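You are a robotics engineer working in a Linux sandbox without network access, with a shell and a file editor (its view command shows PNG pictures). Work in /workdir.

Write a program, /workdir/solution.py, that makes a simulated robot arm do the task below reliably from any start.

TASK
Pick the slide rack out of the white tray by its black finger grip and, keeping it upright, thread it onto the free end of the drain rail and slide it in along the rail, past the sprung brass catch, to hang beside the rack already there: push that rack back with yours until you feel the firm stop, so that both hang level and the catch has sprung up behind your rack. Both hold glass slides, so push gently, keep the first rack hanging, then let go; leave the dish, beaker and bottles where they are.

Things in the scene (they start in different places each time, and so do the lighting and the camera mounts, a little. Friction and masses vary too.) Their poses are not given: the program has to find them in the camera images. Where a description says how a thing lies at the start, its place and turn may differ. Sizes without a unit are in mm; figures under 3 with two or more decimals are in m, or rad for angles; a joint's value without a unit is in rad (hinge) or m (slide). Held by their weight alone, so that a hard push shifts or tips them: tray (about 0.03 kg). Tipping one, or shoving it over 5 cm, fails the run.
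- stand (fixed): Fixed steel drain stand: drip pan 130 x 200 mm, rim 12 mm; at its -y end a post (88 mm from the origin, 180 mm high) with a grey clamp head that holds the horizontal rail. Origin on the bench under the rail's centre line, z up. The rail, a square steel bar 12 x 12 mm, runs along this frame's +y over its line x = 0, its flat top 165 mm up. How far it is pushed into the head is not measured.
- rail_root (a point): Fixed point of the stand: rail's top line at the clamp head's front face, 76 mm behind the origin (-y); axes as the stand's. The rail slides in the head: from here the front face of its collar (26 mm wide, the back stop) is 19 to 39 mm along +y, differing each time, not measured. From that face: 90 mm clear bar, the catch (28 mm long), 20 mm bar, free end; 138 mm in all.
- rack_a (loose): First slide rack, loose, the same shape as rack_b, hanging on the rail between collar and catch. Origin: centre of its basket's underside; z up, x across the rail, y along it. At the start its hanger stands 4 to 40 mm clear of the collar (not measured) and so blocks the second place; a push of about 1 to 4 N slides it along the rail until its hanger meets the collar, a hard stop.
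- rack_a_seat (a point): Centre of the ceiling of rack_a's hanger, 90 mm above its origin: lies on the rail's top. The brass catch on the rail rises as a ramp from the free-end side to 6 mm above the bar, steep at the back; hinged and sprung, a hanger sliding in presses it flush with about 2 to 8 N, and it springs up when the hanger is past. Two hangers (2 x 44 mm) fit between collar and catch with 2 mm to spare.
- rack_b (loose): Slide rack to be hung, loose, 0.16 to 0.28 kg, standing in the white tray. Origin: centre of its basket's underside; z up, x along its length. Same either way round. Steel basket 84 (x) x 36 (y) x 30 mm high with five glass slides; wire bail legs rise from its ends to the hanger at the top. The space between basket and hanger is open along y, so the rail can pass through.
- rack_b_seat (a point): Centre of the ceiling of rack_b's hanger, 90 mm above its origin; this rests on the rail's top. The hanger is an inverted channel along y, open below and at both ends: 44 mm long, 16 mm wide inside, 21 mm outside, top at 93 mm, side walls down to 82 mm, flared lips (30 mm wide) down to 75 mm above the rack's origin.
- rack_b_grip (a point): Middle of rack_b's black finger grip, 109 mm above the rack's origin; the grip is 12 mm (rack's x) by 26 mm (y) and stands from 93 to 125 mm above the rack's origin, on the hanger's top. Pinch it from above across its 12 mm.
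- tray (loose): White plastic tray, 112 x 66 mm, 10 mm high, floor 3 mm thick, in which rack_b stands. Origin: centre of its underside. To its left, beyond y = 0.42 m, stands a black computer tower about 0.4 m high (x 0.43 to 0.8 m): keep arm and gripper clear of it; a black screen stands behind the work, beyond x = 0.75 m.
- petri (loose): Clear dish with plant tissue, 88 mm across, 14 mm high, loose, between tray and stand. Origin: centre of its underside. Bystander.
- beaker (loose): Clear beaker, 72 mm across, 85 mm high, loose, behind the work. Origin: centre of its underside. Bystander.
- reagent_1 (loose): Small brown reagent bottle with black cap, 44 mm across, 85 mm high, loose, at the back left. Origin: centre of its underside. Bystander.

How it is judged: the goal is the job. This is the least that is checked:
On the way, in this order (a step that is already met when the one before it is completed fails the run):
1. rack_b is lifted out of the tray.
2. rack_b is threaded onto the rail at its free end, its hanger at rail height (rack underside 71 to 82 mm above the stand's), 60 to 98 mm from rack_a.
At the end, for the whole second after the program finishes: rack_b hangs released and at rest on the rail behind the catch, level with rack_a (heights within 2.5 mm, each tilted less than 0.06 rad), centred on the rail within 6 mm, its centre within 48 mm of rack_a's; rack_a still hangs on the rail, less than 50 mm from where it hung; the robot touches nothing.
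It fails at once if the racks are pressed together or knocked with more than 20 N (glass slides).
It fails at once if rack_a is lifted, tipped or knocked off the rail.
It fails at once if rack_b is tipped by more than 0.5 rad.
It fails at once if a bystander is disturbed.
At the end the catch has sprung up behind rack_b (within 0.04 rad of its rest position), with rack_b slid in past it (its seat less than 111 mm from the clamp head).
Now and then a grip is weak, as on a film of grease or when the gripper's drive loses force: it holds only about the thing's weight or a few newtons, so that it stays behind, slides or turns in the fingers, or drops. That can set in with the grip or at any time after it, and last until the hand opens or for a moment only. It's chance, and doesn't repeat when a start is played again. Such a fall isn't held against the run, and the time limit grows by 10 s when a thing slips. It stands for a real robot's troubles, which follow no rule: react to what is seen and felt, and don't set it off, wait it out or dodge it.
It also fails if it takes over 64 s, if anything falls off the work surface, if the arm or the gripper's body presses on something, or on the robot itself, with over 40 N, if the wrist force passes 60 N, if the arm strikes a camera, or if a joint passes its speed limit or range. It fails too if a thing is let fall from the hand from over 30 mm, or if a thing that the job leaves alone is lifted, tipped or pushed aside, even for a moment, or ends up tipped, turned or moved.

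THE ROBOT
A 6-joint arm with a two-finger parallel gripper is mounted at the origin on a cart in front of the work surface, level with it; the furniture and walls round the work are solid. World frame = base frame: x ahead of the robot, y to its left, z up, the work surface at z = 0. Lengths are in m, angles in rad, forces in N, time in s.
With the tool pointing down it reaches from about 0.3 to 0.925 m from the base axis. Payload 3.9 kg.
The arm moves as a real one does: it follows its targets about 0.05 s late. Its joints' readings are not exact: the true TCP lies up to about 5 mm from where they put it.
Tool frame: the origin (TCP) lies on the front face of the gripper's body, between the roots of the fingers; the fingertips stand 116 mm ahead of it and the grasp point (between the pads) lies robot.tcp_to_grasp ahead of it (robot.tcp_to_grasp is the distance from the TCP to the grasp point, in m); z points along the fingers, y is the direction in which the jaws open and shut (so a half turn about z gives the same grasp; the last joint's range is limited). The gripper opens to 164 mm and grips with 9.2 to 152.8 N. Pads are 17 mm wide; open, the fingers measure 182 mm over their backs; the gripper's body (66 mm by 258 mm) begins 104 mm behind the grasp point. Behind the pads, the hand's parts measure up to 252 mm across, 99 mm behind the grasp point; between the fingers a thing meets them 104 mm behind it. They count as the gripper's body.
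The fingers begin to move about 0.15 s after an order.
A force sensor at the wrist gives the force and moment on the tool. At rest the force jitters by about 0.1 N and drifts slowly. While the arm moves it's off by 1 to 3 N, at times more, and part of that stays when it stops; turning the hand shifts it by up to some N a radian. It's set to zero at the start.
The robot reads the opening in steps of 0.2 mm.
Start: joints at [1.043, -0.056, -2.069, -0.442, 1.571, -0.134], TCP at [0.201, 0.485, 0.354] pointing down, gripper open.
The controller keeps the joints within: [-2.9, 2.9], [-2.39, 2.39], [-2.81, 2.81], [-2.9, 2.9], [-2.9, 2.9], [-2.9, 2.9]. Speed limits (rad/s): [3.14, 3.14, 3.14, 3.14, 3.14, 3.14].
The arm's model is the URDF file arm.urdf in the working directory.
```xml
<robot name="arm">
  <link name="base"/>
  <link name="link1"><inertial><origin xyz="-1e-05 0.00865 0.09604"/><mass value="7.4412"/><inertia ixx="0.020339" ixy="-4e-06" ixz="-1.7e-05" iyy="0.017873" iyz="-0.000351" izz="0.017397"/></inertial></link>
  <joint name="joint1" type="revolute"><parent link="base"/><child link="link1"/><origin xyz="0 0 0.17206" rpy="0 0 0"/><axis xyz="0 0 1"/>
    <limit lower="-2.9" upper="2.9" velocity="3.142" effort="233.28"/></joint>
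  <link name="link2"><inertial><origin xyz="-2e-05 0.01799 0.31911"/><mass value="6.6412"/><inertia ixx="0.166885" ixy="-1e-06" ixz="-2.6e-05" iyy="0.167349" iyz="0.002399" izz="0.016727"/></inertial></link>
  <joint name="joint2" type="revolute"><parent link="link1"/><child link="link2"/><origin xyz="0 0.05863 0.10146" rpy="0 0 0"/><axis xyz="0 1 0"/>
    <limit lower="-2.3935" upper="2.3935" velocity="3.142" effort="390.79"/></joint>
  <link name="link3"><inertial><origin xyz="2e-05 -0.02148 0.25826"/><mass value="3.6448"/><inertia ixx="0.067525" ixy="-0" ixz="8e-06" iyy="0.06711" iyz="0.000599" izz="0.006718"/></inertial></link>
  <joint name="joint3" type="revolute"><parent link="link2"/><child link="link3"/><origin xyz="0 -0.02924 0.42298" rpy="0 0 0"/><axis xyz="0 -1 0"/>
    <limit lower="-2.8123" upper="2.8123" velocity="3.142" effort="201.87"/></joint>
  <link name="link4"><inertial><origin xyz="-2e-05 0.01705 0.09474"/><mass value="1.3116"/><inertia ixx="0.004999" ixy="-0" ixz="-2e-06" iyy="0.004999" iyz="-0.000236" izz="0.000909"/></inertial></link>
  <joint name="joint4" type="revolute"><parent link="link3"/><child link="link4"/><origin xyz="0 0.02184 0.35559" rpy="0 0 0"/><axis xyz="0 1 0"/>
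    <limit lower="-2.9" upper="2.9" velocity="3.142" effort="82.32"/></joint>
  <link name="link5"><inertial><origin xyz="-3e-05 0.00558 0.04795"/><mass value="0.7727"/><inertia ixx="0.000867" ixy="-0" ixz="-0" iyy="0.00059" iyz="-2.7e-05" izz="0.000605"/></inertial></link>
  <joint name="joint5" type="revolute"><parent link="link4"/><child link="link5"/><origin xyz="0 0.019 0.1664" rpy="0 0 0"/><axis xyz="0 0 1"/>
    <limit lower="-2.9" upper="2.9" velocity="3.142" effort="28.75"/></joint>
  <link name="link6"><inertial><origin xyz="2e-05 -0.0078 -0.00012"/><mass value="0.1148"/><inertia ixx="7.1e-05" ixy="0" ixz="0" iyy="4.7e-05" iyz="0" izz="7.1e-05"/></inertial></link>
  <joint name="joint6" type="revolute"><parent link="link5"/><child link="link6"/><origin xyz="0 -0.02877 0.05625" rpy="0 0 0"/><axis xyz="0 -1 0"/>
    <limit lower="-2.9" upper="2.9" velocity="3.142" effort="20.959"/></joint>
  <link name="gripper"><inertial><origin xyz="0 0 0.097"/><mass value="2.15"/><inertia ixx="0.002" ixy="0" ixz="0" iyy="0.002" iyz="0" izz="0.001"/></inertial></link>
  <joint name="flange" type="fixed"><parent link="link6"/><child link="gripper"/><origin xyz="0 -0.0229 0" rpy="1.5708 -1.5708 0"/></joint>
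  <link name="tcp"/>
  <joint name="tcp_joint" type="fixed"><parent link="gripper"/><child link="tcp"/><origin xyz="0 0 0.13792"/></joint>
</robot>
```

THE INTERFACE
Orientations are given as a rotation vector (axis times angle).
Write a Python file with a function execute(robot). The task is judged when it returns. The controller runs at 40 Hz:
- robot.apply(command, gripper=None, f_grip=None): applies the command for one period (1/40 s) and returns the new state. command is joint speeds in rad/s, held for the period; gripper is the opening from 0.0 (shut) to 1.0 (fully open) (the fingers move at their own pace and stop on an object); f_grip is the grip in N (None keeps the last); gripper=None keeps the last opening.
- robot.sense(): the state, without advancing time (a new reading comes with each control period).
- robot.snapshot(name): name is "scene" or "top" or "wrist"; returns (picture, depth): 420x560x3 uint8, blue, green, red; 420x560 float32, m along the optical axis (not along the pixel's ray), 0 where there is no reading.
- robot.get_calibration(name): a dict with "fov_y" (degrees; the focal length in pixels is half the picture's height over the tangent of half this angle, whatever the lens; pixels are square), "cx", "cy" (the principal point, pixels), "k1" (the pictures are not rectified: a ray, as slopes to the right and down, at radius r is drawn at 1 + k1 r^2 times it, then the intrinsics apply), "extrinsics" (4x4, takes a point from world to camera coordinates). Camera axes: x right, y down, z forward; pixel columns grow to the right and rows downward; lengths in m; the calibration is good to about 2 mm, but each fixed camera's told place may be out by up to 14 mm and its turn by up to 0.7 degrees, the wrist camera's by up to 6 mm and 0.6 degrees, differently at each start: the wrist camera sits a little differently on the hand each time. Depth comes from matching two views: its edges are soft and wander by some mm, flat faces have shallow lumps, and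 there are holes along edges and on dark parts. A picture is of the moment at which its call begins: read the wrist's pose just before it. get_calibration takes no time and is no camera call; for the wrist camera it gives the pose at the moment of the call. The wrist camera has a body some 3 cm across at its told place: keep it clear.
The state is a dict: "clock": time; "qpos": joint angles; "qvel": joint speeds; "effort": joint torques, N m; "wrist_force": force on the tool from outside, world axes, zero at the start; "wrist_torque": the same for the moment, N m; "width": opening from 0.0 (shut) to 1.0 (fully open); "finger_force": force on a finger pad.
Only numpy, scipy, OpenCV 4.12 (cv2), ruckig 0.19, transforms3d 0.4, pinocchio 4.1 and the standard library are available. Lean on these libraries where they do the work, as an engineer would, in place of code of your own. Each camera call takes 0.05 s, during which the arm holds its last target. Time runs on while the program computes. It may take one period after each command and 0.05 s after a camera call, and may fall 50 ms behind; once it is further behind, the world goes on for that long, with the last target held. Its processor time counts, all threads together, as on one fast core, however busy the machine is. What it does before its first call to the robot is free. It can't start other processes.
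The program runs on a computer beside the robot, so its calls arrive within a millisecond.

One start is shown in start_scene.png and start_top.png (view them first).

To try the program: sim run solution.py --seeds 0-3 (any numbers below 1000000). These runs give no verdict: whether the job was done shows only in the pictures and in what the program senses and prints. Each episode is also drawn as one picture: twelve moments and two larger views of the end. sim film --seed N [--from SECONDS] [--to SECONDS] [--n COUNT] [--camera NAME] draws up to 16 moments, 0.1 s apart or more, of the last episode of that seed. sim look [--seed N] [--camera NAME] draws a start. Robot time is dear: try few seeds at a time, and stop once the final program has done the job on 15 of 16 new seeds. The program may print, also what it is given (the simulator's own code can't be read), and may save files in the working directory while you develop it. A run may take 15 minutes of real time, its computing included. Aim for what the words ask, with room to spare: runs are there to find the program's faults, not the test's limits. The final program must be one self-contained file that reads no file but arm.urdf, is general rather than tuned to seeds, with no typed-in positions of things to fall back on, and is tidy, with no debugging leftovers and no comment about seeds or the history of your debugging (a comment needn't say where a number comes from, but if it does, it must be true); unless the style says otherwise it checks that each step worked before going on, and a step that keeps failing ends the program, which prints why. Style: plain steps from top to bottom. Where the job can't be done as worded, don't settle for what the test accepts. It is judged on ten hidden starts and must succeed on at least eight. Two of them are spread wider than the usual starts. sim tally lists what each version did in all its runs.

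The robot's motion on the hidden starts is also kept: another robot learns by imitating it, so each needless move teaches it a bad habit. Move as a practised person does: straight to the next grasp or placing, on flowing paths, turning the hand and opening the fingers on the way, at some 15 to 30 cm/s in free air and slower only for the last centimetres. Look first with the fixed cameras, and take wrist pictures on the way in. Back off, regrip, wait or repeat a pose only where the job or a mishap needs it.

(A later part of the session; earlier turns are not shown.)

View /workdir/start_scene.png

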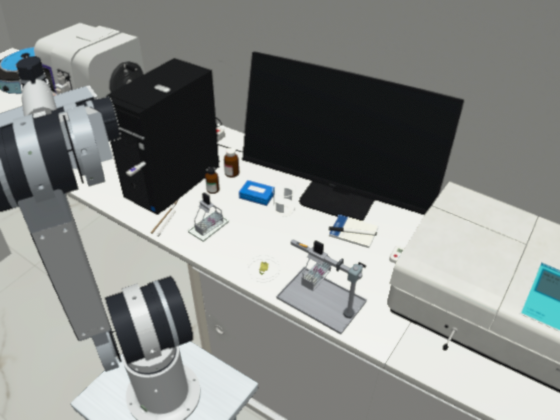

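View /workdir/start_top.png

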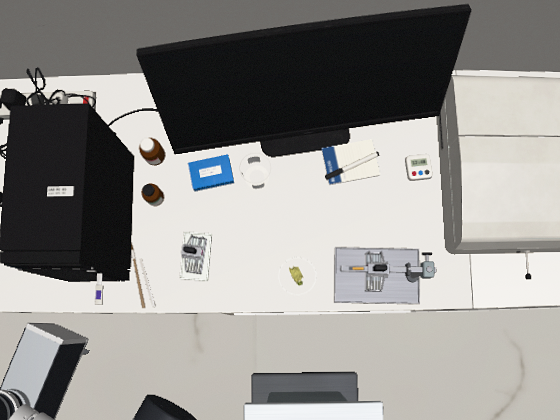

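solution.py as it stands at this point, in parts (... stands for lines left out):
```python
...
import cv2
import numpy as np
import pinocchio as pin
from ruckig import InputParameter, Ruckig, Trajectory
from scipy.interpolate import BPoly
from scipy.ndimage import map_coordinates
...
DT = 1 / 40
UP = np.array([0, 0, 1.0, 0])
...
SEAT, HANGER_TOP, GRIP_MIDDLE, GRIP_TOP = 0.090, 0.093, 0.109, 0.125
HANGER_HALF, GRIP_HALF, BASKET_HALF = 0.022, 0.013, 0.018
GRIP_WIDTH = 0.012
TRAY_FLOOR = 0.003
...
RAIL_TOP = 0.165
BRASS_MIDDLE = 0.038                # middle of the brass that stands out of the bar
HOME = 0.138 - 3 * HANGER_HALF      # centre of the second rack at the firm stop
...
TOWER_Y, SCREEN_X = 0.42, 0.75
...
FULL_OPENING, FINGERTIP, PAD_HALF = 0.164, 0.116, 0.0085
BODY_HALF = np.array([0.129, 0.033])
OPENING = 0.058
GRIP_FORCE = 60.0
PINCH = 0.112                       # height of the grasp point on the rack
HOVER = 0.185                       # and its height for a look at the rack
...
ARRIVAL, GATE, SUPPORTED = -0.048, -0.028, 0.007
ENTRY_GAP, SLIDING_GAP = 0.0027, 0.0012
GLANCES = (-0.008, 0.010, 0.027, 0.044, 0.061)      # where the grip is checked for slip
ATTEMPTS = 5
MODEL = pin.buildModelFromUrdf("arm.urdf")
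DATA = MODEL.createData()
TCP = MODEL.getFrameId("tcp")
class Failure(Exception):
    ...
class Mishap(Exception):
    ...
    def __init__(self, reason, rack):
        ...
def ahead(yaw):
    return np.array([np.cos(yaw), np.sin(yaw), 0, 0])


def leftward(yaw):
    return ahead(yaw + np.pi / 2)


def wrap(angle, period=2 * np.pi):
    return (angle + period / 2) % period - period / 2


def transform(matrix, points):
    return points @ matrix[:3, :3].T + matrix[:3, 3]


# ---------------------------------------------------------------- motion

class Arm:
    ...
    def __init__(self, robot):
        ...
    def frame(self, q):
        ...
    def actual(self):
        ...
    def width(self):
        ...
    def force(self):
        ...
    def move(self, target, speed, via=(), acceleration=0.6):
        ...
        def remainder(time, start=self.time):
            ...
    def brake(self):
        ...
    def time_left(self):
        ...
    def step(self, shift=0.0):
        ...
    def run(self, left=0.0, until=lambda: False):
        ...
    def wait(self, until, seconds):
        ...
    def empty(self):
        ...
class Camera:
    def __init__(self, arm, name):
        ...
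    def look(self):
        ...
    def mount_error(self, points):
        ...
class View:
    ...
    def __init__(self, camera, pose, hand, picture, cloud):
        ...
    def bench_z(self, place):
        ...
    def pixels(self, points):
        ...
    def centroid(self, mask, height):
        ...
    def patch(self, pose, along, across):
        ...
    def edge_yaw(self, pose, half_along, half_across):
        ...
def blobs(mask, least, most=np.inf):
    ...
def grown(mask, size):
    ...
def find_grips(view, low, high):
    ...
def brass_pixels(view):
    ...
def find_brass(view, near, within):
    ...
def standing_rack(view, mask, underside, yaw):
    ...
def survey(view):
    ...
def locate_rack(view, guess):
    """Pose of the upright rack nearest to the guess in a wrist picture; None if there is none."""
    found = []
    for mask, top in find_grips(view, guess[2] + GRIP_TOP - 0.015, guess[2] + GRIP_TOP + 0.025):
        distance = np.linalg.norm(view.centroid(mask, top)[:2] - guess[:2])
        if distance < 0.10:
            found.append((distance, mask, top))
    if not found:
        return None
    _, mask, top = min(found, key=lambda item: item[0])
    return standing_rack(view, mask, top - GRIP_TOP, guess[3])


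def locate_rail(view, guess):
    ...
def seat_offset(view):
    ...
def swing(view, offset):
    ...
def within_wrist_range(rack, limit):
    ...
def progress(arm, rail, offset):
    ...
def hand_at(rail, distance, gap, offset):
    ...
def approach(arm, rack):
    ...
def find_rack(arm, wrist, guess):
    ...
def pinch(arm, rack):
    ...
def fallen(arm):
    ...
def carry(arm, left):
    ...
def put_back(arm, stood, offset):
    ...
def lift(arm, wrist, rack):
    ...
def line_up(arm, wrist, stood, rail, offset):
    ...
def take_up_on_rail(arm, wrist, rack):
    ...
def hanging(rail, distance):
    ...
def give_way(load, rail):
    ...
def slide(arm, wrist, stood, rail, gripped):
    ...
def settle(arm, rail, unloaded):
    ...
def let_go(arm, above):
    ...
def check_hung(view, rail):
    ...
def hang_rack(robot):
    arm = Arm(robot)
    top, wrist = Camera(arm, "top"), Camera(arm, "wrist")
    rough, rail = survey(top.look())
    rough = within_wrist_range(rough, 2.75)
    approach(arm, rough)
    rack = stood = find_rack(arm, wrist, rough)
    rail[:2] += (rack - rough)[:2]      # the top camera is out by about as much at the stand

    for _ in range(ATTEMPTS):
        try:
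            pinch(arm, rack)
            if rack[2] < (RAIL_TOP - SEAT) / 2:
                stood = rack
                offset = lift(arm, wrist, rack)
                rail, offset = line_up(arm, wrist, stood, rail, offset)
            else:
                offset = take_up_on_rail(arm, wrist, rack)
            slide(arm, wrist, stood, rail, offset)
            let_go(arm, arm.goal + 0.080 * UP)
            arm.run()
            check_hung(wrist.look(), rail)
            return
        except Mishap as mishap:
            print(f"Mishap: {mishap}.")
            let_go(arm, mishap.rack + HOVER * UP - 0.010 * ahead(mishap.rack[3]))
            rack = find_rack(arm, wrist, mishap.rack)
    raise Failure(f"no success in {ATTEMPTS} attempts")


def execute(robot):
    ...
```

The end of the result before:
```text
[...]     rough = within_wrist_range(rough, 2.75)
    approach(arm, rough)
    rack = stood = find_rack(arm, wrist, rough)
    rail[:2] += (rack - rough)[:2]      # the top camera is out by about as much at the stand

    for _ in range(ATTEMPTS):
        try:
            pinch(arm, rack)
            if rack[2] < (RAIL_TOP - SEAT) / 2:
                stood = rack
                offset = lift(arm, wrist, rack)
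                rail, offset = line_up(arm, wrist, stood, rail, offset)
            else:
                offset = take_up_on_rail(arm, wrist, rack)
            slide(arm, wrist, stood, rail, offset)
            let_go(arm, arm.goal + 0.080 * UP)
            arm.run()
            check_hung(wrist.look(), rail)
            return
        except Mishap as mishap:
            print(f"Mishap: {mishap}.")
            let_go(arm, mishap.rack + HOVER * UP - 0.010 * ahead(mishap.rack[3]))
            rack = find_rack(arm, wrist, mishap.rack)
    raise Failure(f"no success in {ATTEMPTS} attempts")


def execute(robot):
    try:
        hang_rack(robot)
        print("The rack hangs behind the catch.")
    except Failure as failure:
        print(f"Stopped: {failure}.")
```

```bash
cd /workdir; python3 - <<'E'
s=open('solution.py').read()
s=s.replace('''    found = []
    for mask, top in find_grips(view, guess[2]''','''    within = 0.03 if on_rail(guess) else 0.10       # on the rail the other rack is close by
    found = []
    for mask, top in find_grips(view, guess[2]''').replace("if distance < 0.10:","if distance < within:")
s=s.replace('''def transform(''','''def on_rail(rack):
    return rack[2] > (RAIL_TOP - SEAT) / 2


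def transform(''')
s=s.replace('''            if rack[2] < (RAIL_TOP - SEAT) / 2:
                stood = rack
                offset = lift(arm, wrist, rack)
                rail, offset = line_up(arm, wrist, stood, rail, offset)
            else:
                offset = take_up_on_rail(arm, wrist, rack)
''','''            if on_rail(rack):
                offset = take_up_on_rail(arm, wrist, rack)
            else:
                stood = rack
                offset = lift(arm, wrist, rack)
                rail, offset = line_up(arm, wrist, stood, rail, offset)
''').replace("def wrap(angle, period=2 * np.pi)","def wrap(angle, period)")
open('solution.py','w').write(s)
E
sim run solution.py --seeds 100-107
```

```text
seed 100: ran (12.82 s, 0.44 s of it while the program computed)
  peaks (forces smoothed over 0.04 s; joint_speed as a share of its limit): {'wrist_N': 6.82, 'joint_speed': 0.57}
  printed:
    The rack hangs behind the catch.
seed 101: ran (13.18 s, 0.33 s of it while the program computed)
  peaks (forces smoothed over 0.04 s; joint_speed as a share of its limit): {'wrist_N': 7.49, 'joint_speed': 0.57}
  printed:
    The rack hangs behind the catch.
seed 102: ran (13.14 s, 0.39 s of it while the program computed)
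  peaks (forces smoothed over 0.04 s; joint_speed as a share of its limit): {'wrist_N': 6.44, 'joint_speed': 0.52}
  printed:
    The rack hangs behind the catch.
seed 103: ran (13.08 s, 0.33 s of it while the program computed)
  peaks (forces smoothed over 0.04 s; joint_speed as a share of its limit): {'wrist_N': 7.33, 'joint_speed': 0.55}
  printed:
    The rack hangs behind the catch.
seed 104: ran (12.63 s, 0.06 s of it while the program computed)
  peaks (forces smoothed over 0.04 s; joint_speed as a share of its limit): {'wrist_N': 7.73, 'joint_speed': 0.52}
  printed:
    The rack hangs behind the catch.
seed 105: ran (12.92 s, 0.07 s of it while the program computed)
  peaks (forces smoothed over 0.04 s; joint_speed as a share of its limit): {'wrist_N': 6.48, 'joint_speed': 0.52}
  printed:
    The rack hangs behind the catch.
seed 106: ran (15.89 s, 0.57 s of it while the program computed)
  peaks (forces smoothed over 0.04 s; joint_speed as a share of its limit): {'wrist_N': 6.41, 'joint_speed': 0.6}
  printed:
    Mishap: the rack slipped in the fingers.
    The rack hangs behind the catch.
seed 107: ran (13.04 s, 0.24 s of it while the program computed)
  peaks (forces smoothed over 0.04 s; joint_speed as a share of its limit): {'wrist_N': 6.34, 'joint_speed': 0.59}
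  printed:
    The rack hangs behind the catch.
seed 100 drawn, picture: /workdir/pics/film_38_100.png
seed 101 drawn, picture: /workdir/pics/film_38_101.png
seed 102 drawn, picture: /workdir/pics/film_38_102.png
seed 103 drawn, picture: /workdir/pics/film_38_103.png
seed 104 drawn, picture: /workdir/pics/film_38_104.png
seed 105 drawn, picture: /workdir/pics/film_38_105.png
seed 106 drawn, picture: /workdir/pics/film_38_106.png
seed 107 drawn, picture: /workdir/pics/film_38_107.png
8 run
```

```bash
cd /workdir; sim run solution.py --seeds 108-115 | grep -v drawn; python3 - <<'E'
import cv2,glob,numpy as np
T=[];U=[]
for s in range(100,116):
    im=cv2.imread(sorted(glob.glob(f'pics/film_*_{s}.png'))[-1])
    a=cv2.resize(im[695:1005,220:440],None,fx=1.1,fy=1.1);cv2.putText(a,str(s),(3,15),0,.55,(0,0,255),2);T.append(a)
    b=cv2.resize(im[820:1030,730:1100],None,fx=1.25,fy=1.25);cv2.putText(b,str(s),(3,15),0,.55,(0,0,255),2);U.append(b)
cv2.imwrite('a.png',np.vstack([np.hstack(T[:8]),np.hstack(T[8:])]))
cv2.imwrite('b.png',np.vstack([np.hstack(U[i:i+4]) for i in range(0,16,4)]))
E
```

View /workdir/a.png

View /workdir/b.png

```text
seed 108: ran (12.99 s, 0.12 s of it while the program computed)
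  peaks (forces smoothed over 0.04 s; joint_speed as a share of its limit): {'wrist_N': 7.1, 'joint_speed': 0.57}
  printed:
    The rack hangs behind the catch.
seed 109: ran (12.86 s, 0.16 s of it while the program computed)
  peaks (forces smoothed over 0.04 s; joint_speed as a share of its limit): {'wrist_N': 6.65, 'joint_speed': 0.58}
  printed:
    The rack hangs behind the catch.
seed 110: ran (12.89 s, 0.27 s of it while the program computed)
  peaks (forces smoothed over 0.04 s; joint_speed as a share of its limit): {'wrist_N': 7.07, 'joint_speed': 0.54}
  printed:
    The rack hangs behind the catch.
seed 111: ran (12.76 s, 0.18 s of it while the program computed)
  peaks (forces smoothed over 0.04 s; joint_speed as a share of its limit): {'wrist_N': 7.04, 'joint_speed': 0.55}
  printed:
    The rack hangs behind the catch.
seed 112: ran (12.52 s)
  peaks (forces smoothed over 0.04 s; joint_speed as a share of its limit): {'wrist_N': 6.9, 'joint_speed': 0.5}
  printed:
    The rack hangs behind the catch.
seed 113: ran (12.35 s)
  peaks (forces smoothed over 0.04 s; joint_speed as a share of its limit): {'wrist_N': 7.14, 'joint_speed': 0.55}
  printed:
    The rack hangs behind the catch.
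seed 114: ran (12.92 s, 0.07 s of it while the program computed)
  peaks (forces smoothed over 0.04 s; joint_speed as a share of its limit): {'wrist_N': 6.7, 'joint_speed': 0.57}
  printed:
    The rack hangs behind the catch.
seed 115: ran (12.82 s, 0.05 s of it while the program computed)
  peaks (forces smoothed over 0.04 s; joint_speed as a share of its limit): {'wrist_N': 7.17, 'joint_speed': 0.52}
  printed:
    The rack hangs behind the catch.
8 run
```

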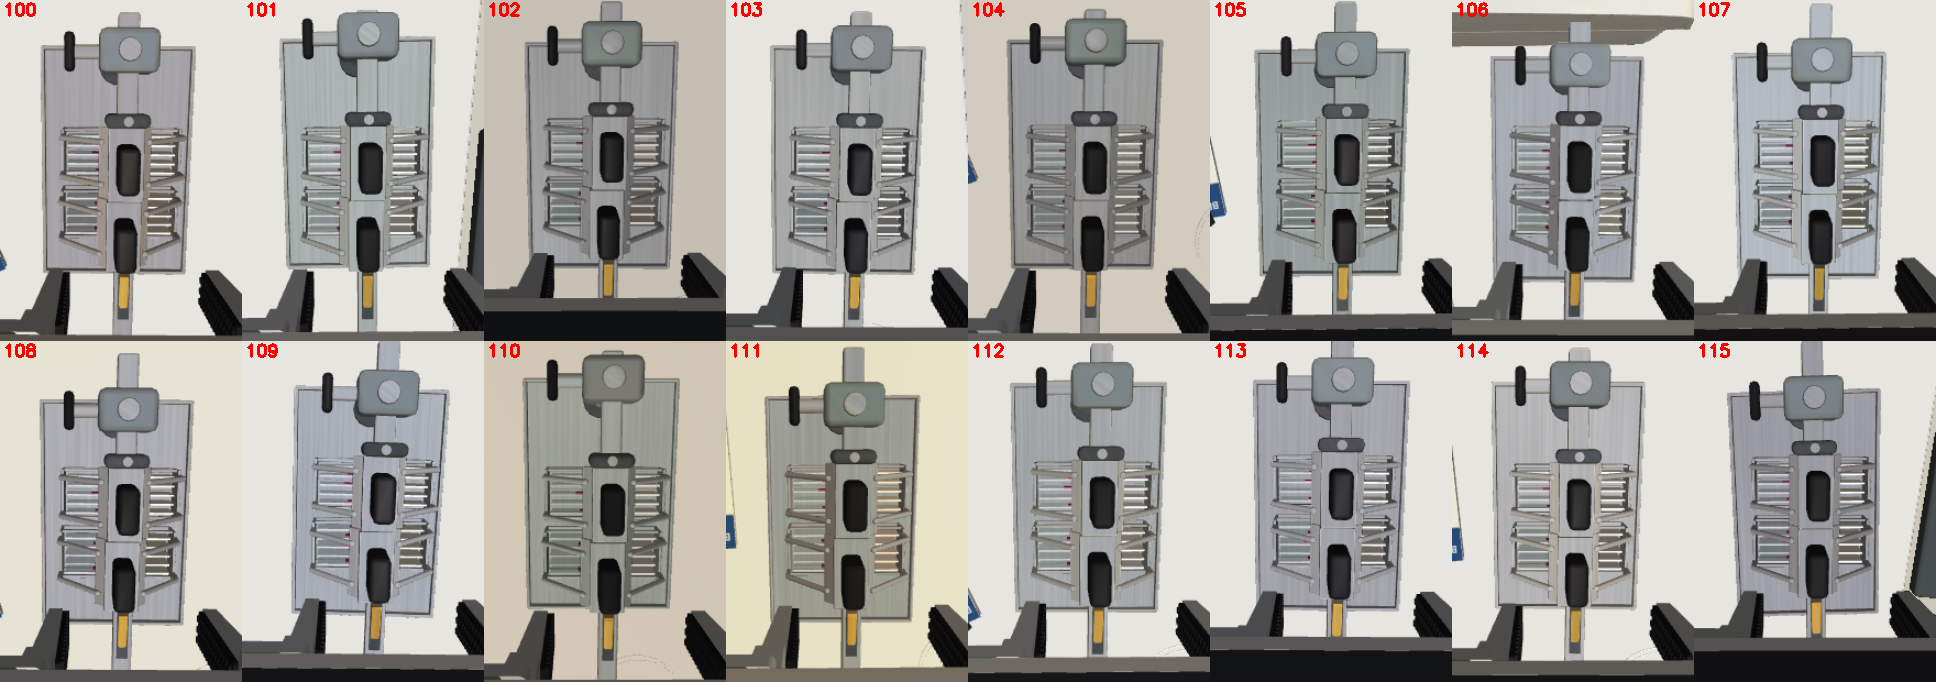

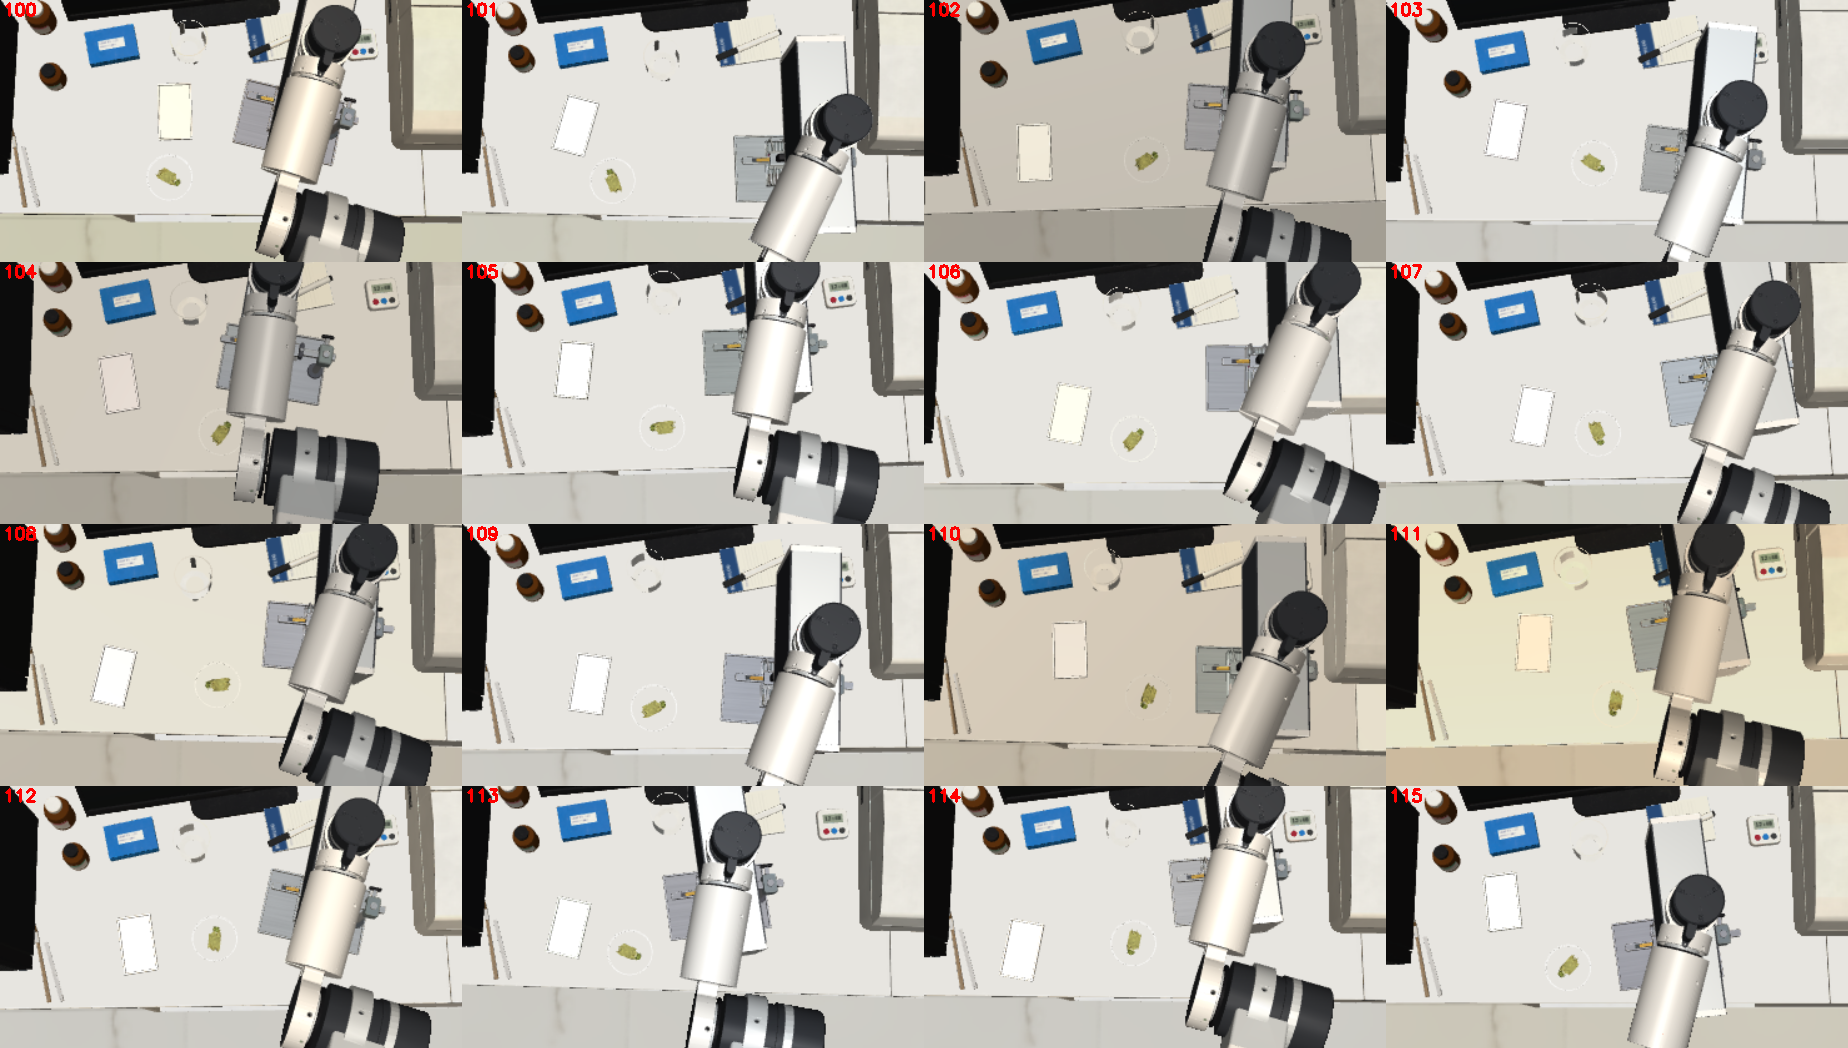

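```bash
cd /workdir; sim tally | tail -30; rm -rf data __pycache__ a.png b.png c.png; for f in *.py; do [ $f = solution.py ] || rm $f; done; ls; grep -n -i "seed\|debug\|open(" solution.py
```

```text
version 1, probe.py: 6 runs, on seeds 0-5; peak wrist force 0 N, highest fall 0 mm, largest shift of a thing to be left alone 0 mm
version 2, probe2.py: 2 runs, on seeds 0-1; peak wrist force 2 N, highest fall 0 mm, largest shift of a thing to be left alone 0 mm
version 3, dbg.py: 13 runs, on seeds 0-10; peak wrist force 15 N, highest fall 0 mm, largest shift of a thing to be left alone 39 mm
version 4, f1.py: 2 runs, on seeds 11,21; peak wrist force 13 N, highest fall 0 mm, largest shift of a thing to be left alone 38 mm
version 5, f2.py: 1 runs, on seeds 12; peak wrist force 5 N, highest fall 512 mm, largest shift of a thing to be left alone 0 mm
version 6, f3.py: 1 runs, on seeds 13; peak wrist force 6 N, highest fall 0 mm, largest shift of a thing to be left alone 26 mm
version 7, f4.py: 2 runs, on seeds 14,24; peak wrist force 13 N, highest fall 0 mm, largest shift of a thing to be left alone 32 mm
version 8, f5.py: 1 runs, on seeds 15; peak wrist force 11 N, highest fall 0 mm, largest shift of a thing to be left alone 20 mm
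version 9, f6.py: 1 runs, on seeds 26; peak wrist force 11 N, highest fall 4 mm, largest shift of a thing to be left alone 24 mm
version 10, f7.py: 1 runs, on seeds 27; peak wrist force 5 N, highest fall 51 mm, largest shift of a thing to be left alone 36 mm
version 11, solution.py as it stands: 16 runs, on seeds 100-115; peak wrist force 8 N, highest fall 0 mm, largest shift of a thing to be left alone 40 mm
arm.urdf
pics
solution.py
start_scene.png
start_top.png
```

```bash
cd /workdir; python3 - <<'E'
import cv2,glob,numpy as np
U=[]
for s in range(100,116):
    im=cv2.imread(sorted(glob.glob(f'pics/film_*_{s}.png'))[-1])
    a,b=im[70:185,90:220],im[520:635,990:1120]
    d=cv2.absdiff(a,b).max(2);o=a.copy();o[d>25]=(0,0,255)
    o=cv2.resize(o,None,fx=3,fy=3,interpolation=0);cv2.putText(o,str(s),(3,18),0,.6,(0,255,0),2);U.append(o)
cv2.imwrite('pics/diff.png',np.vstack([np.hstack(U[i:i+4]) for i in range(0,16,4)]))
E
```

View /workdir/pics/diff.png

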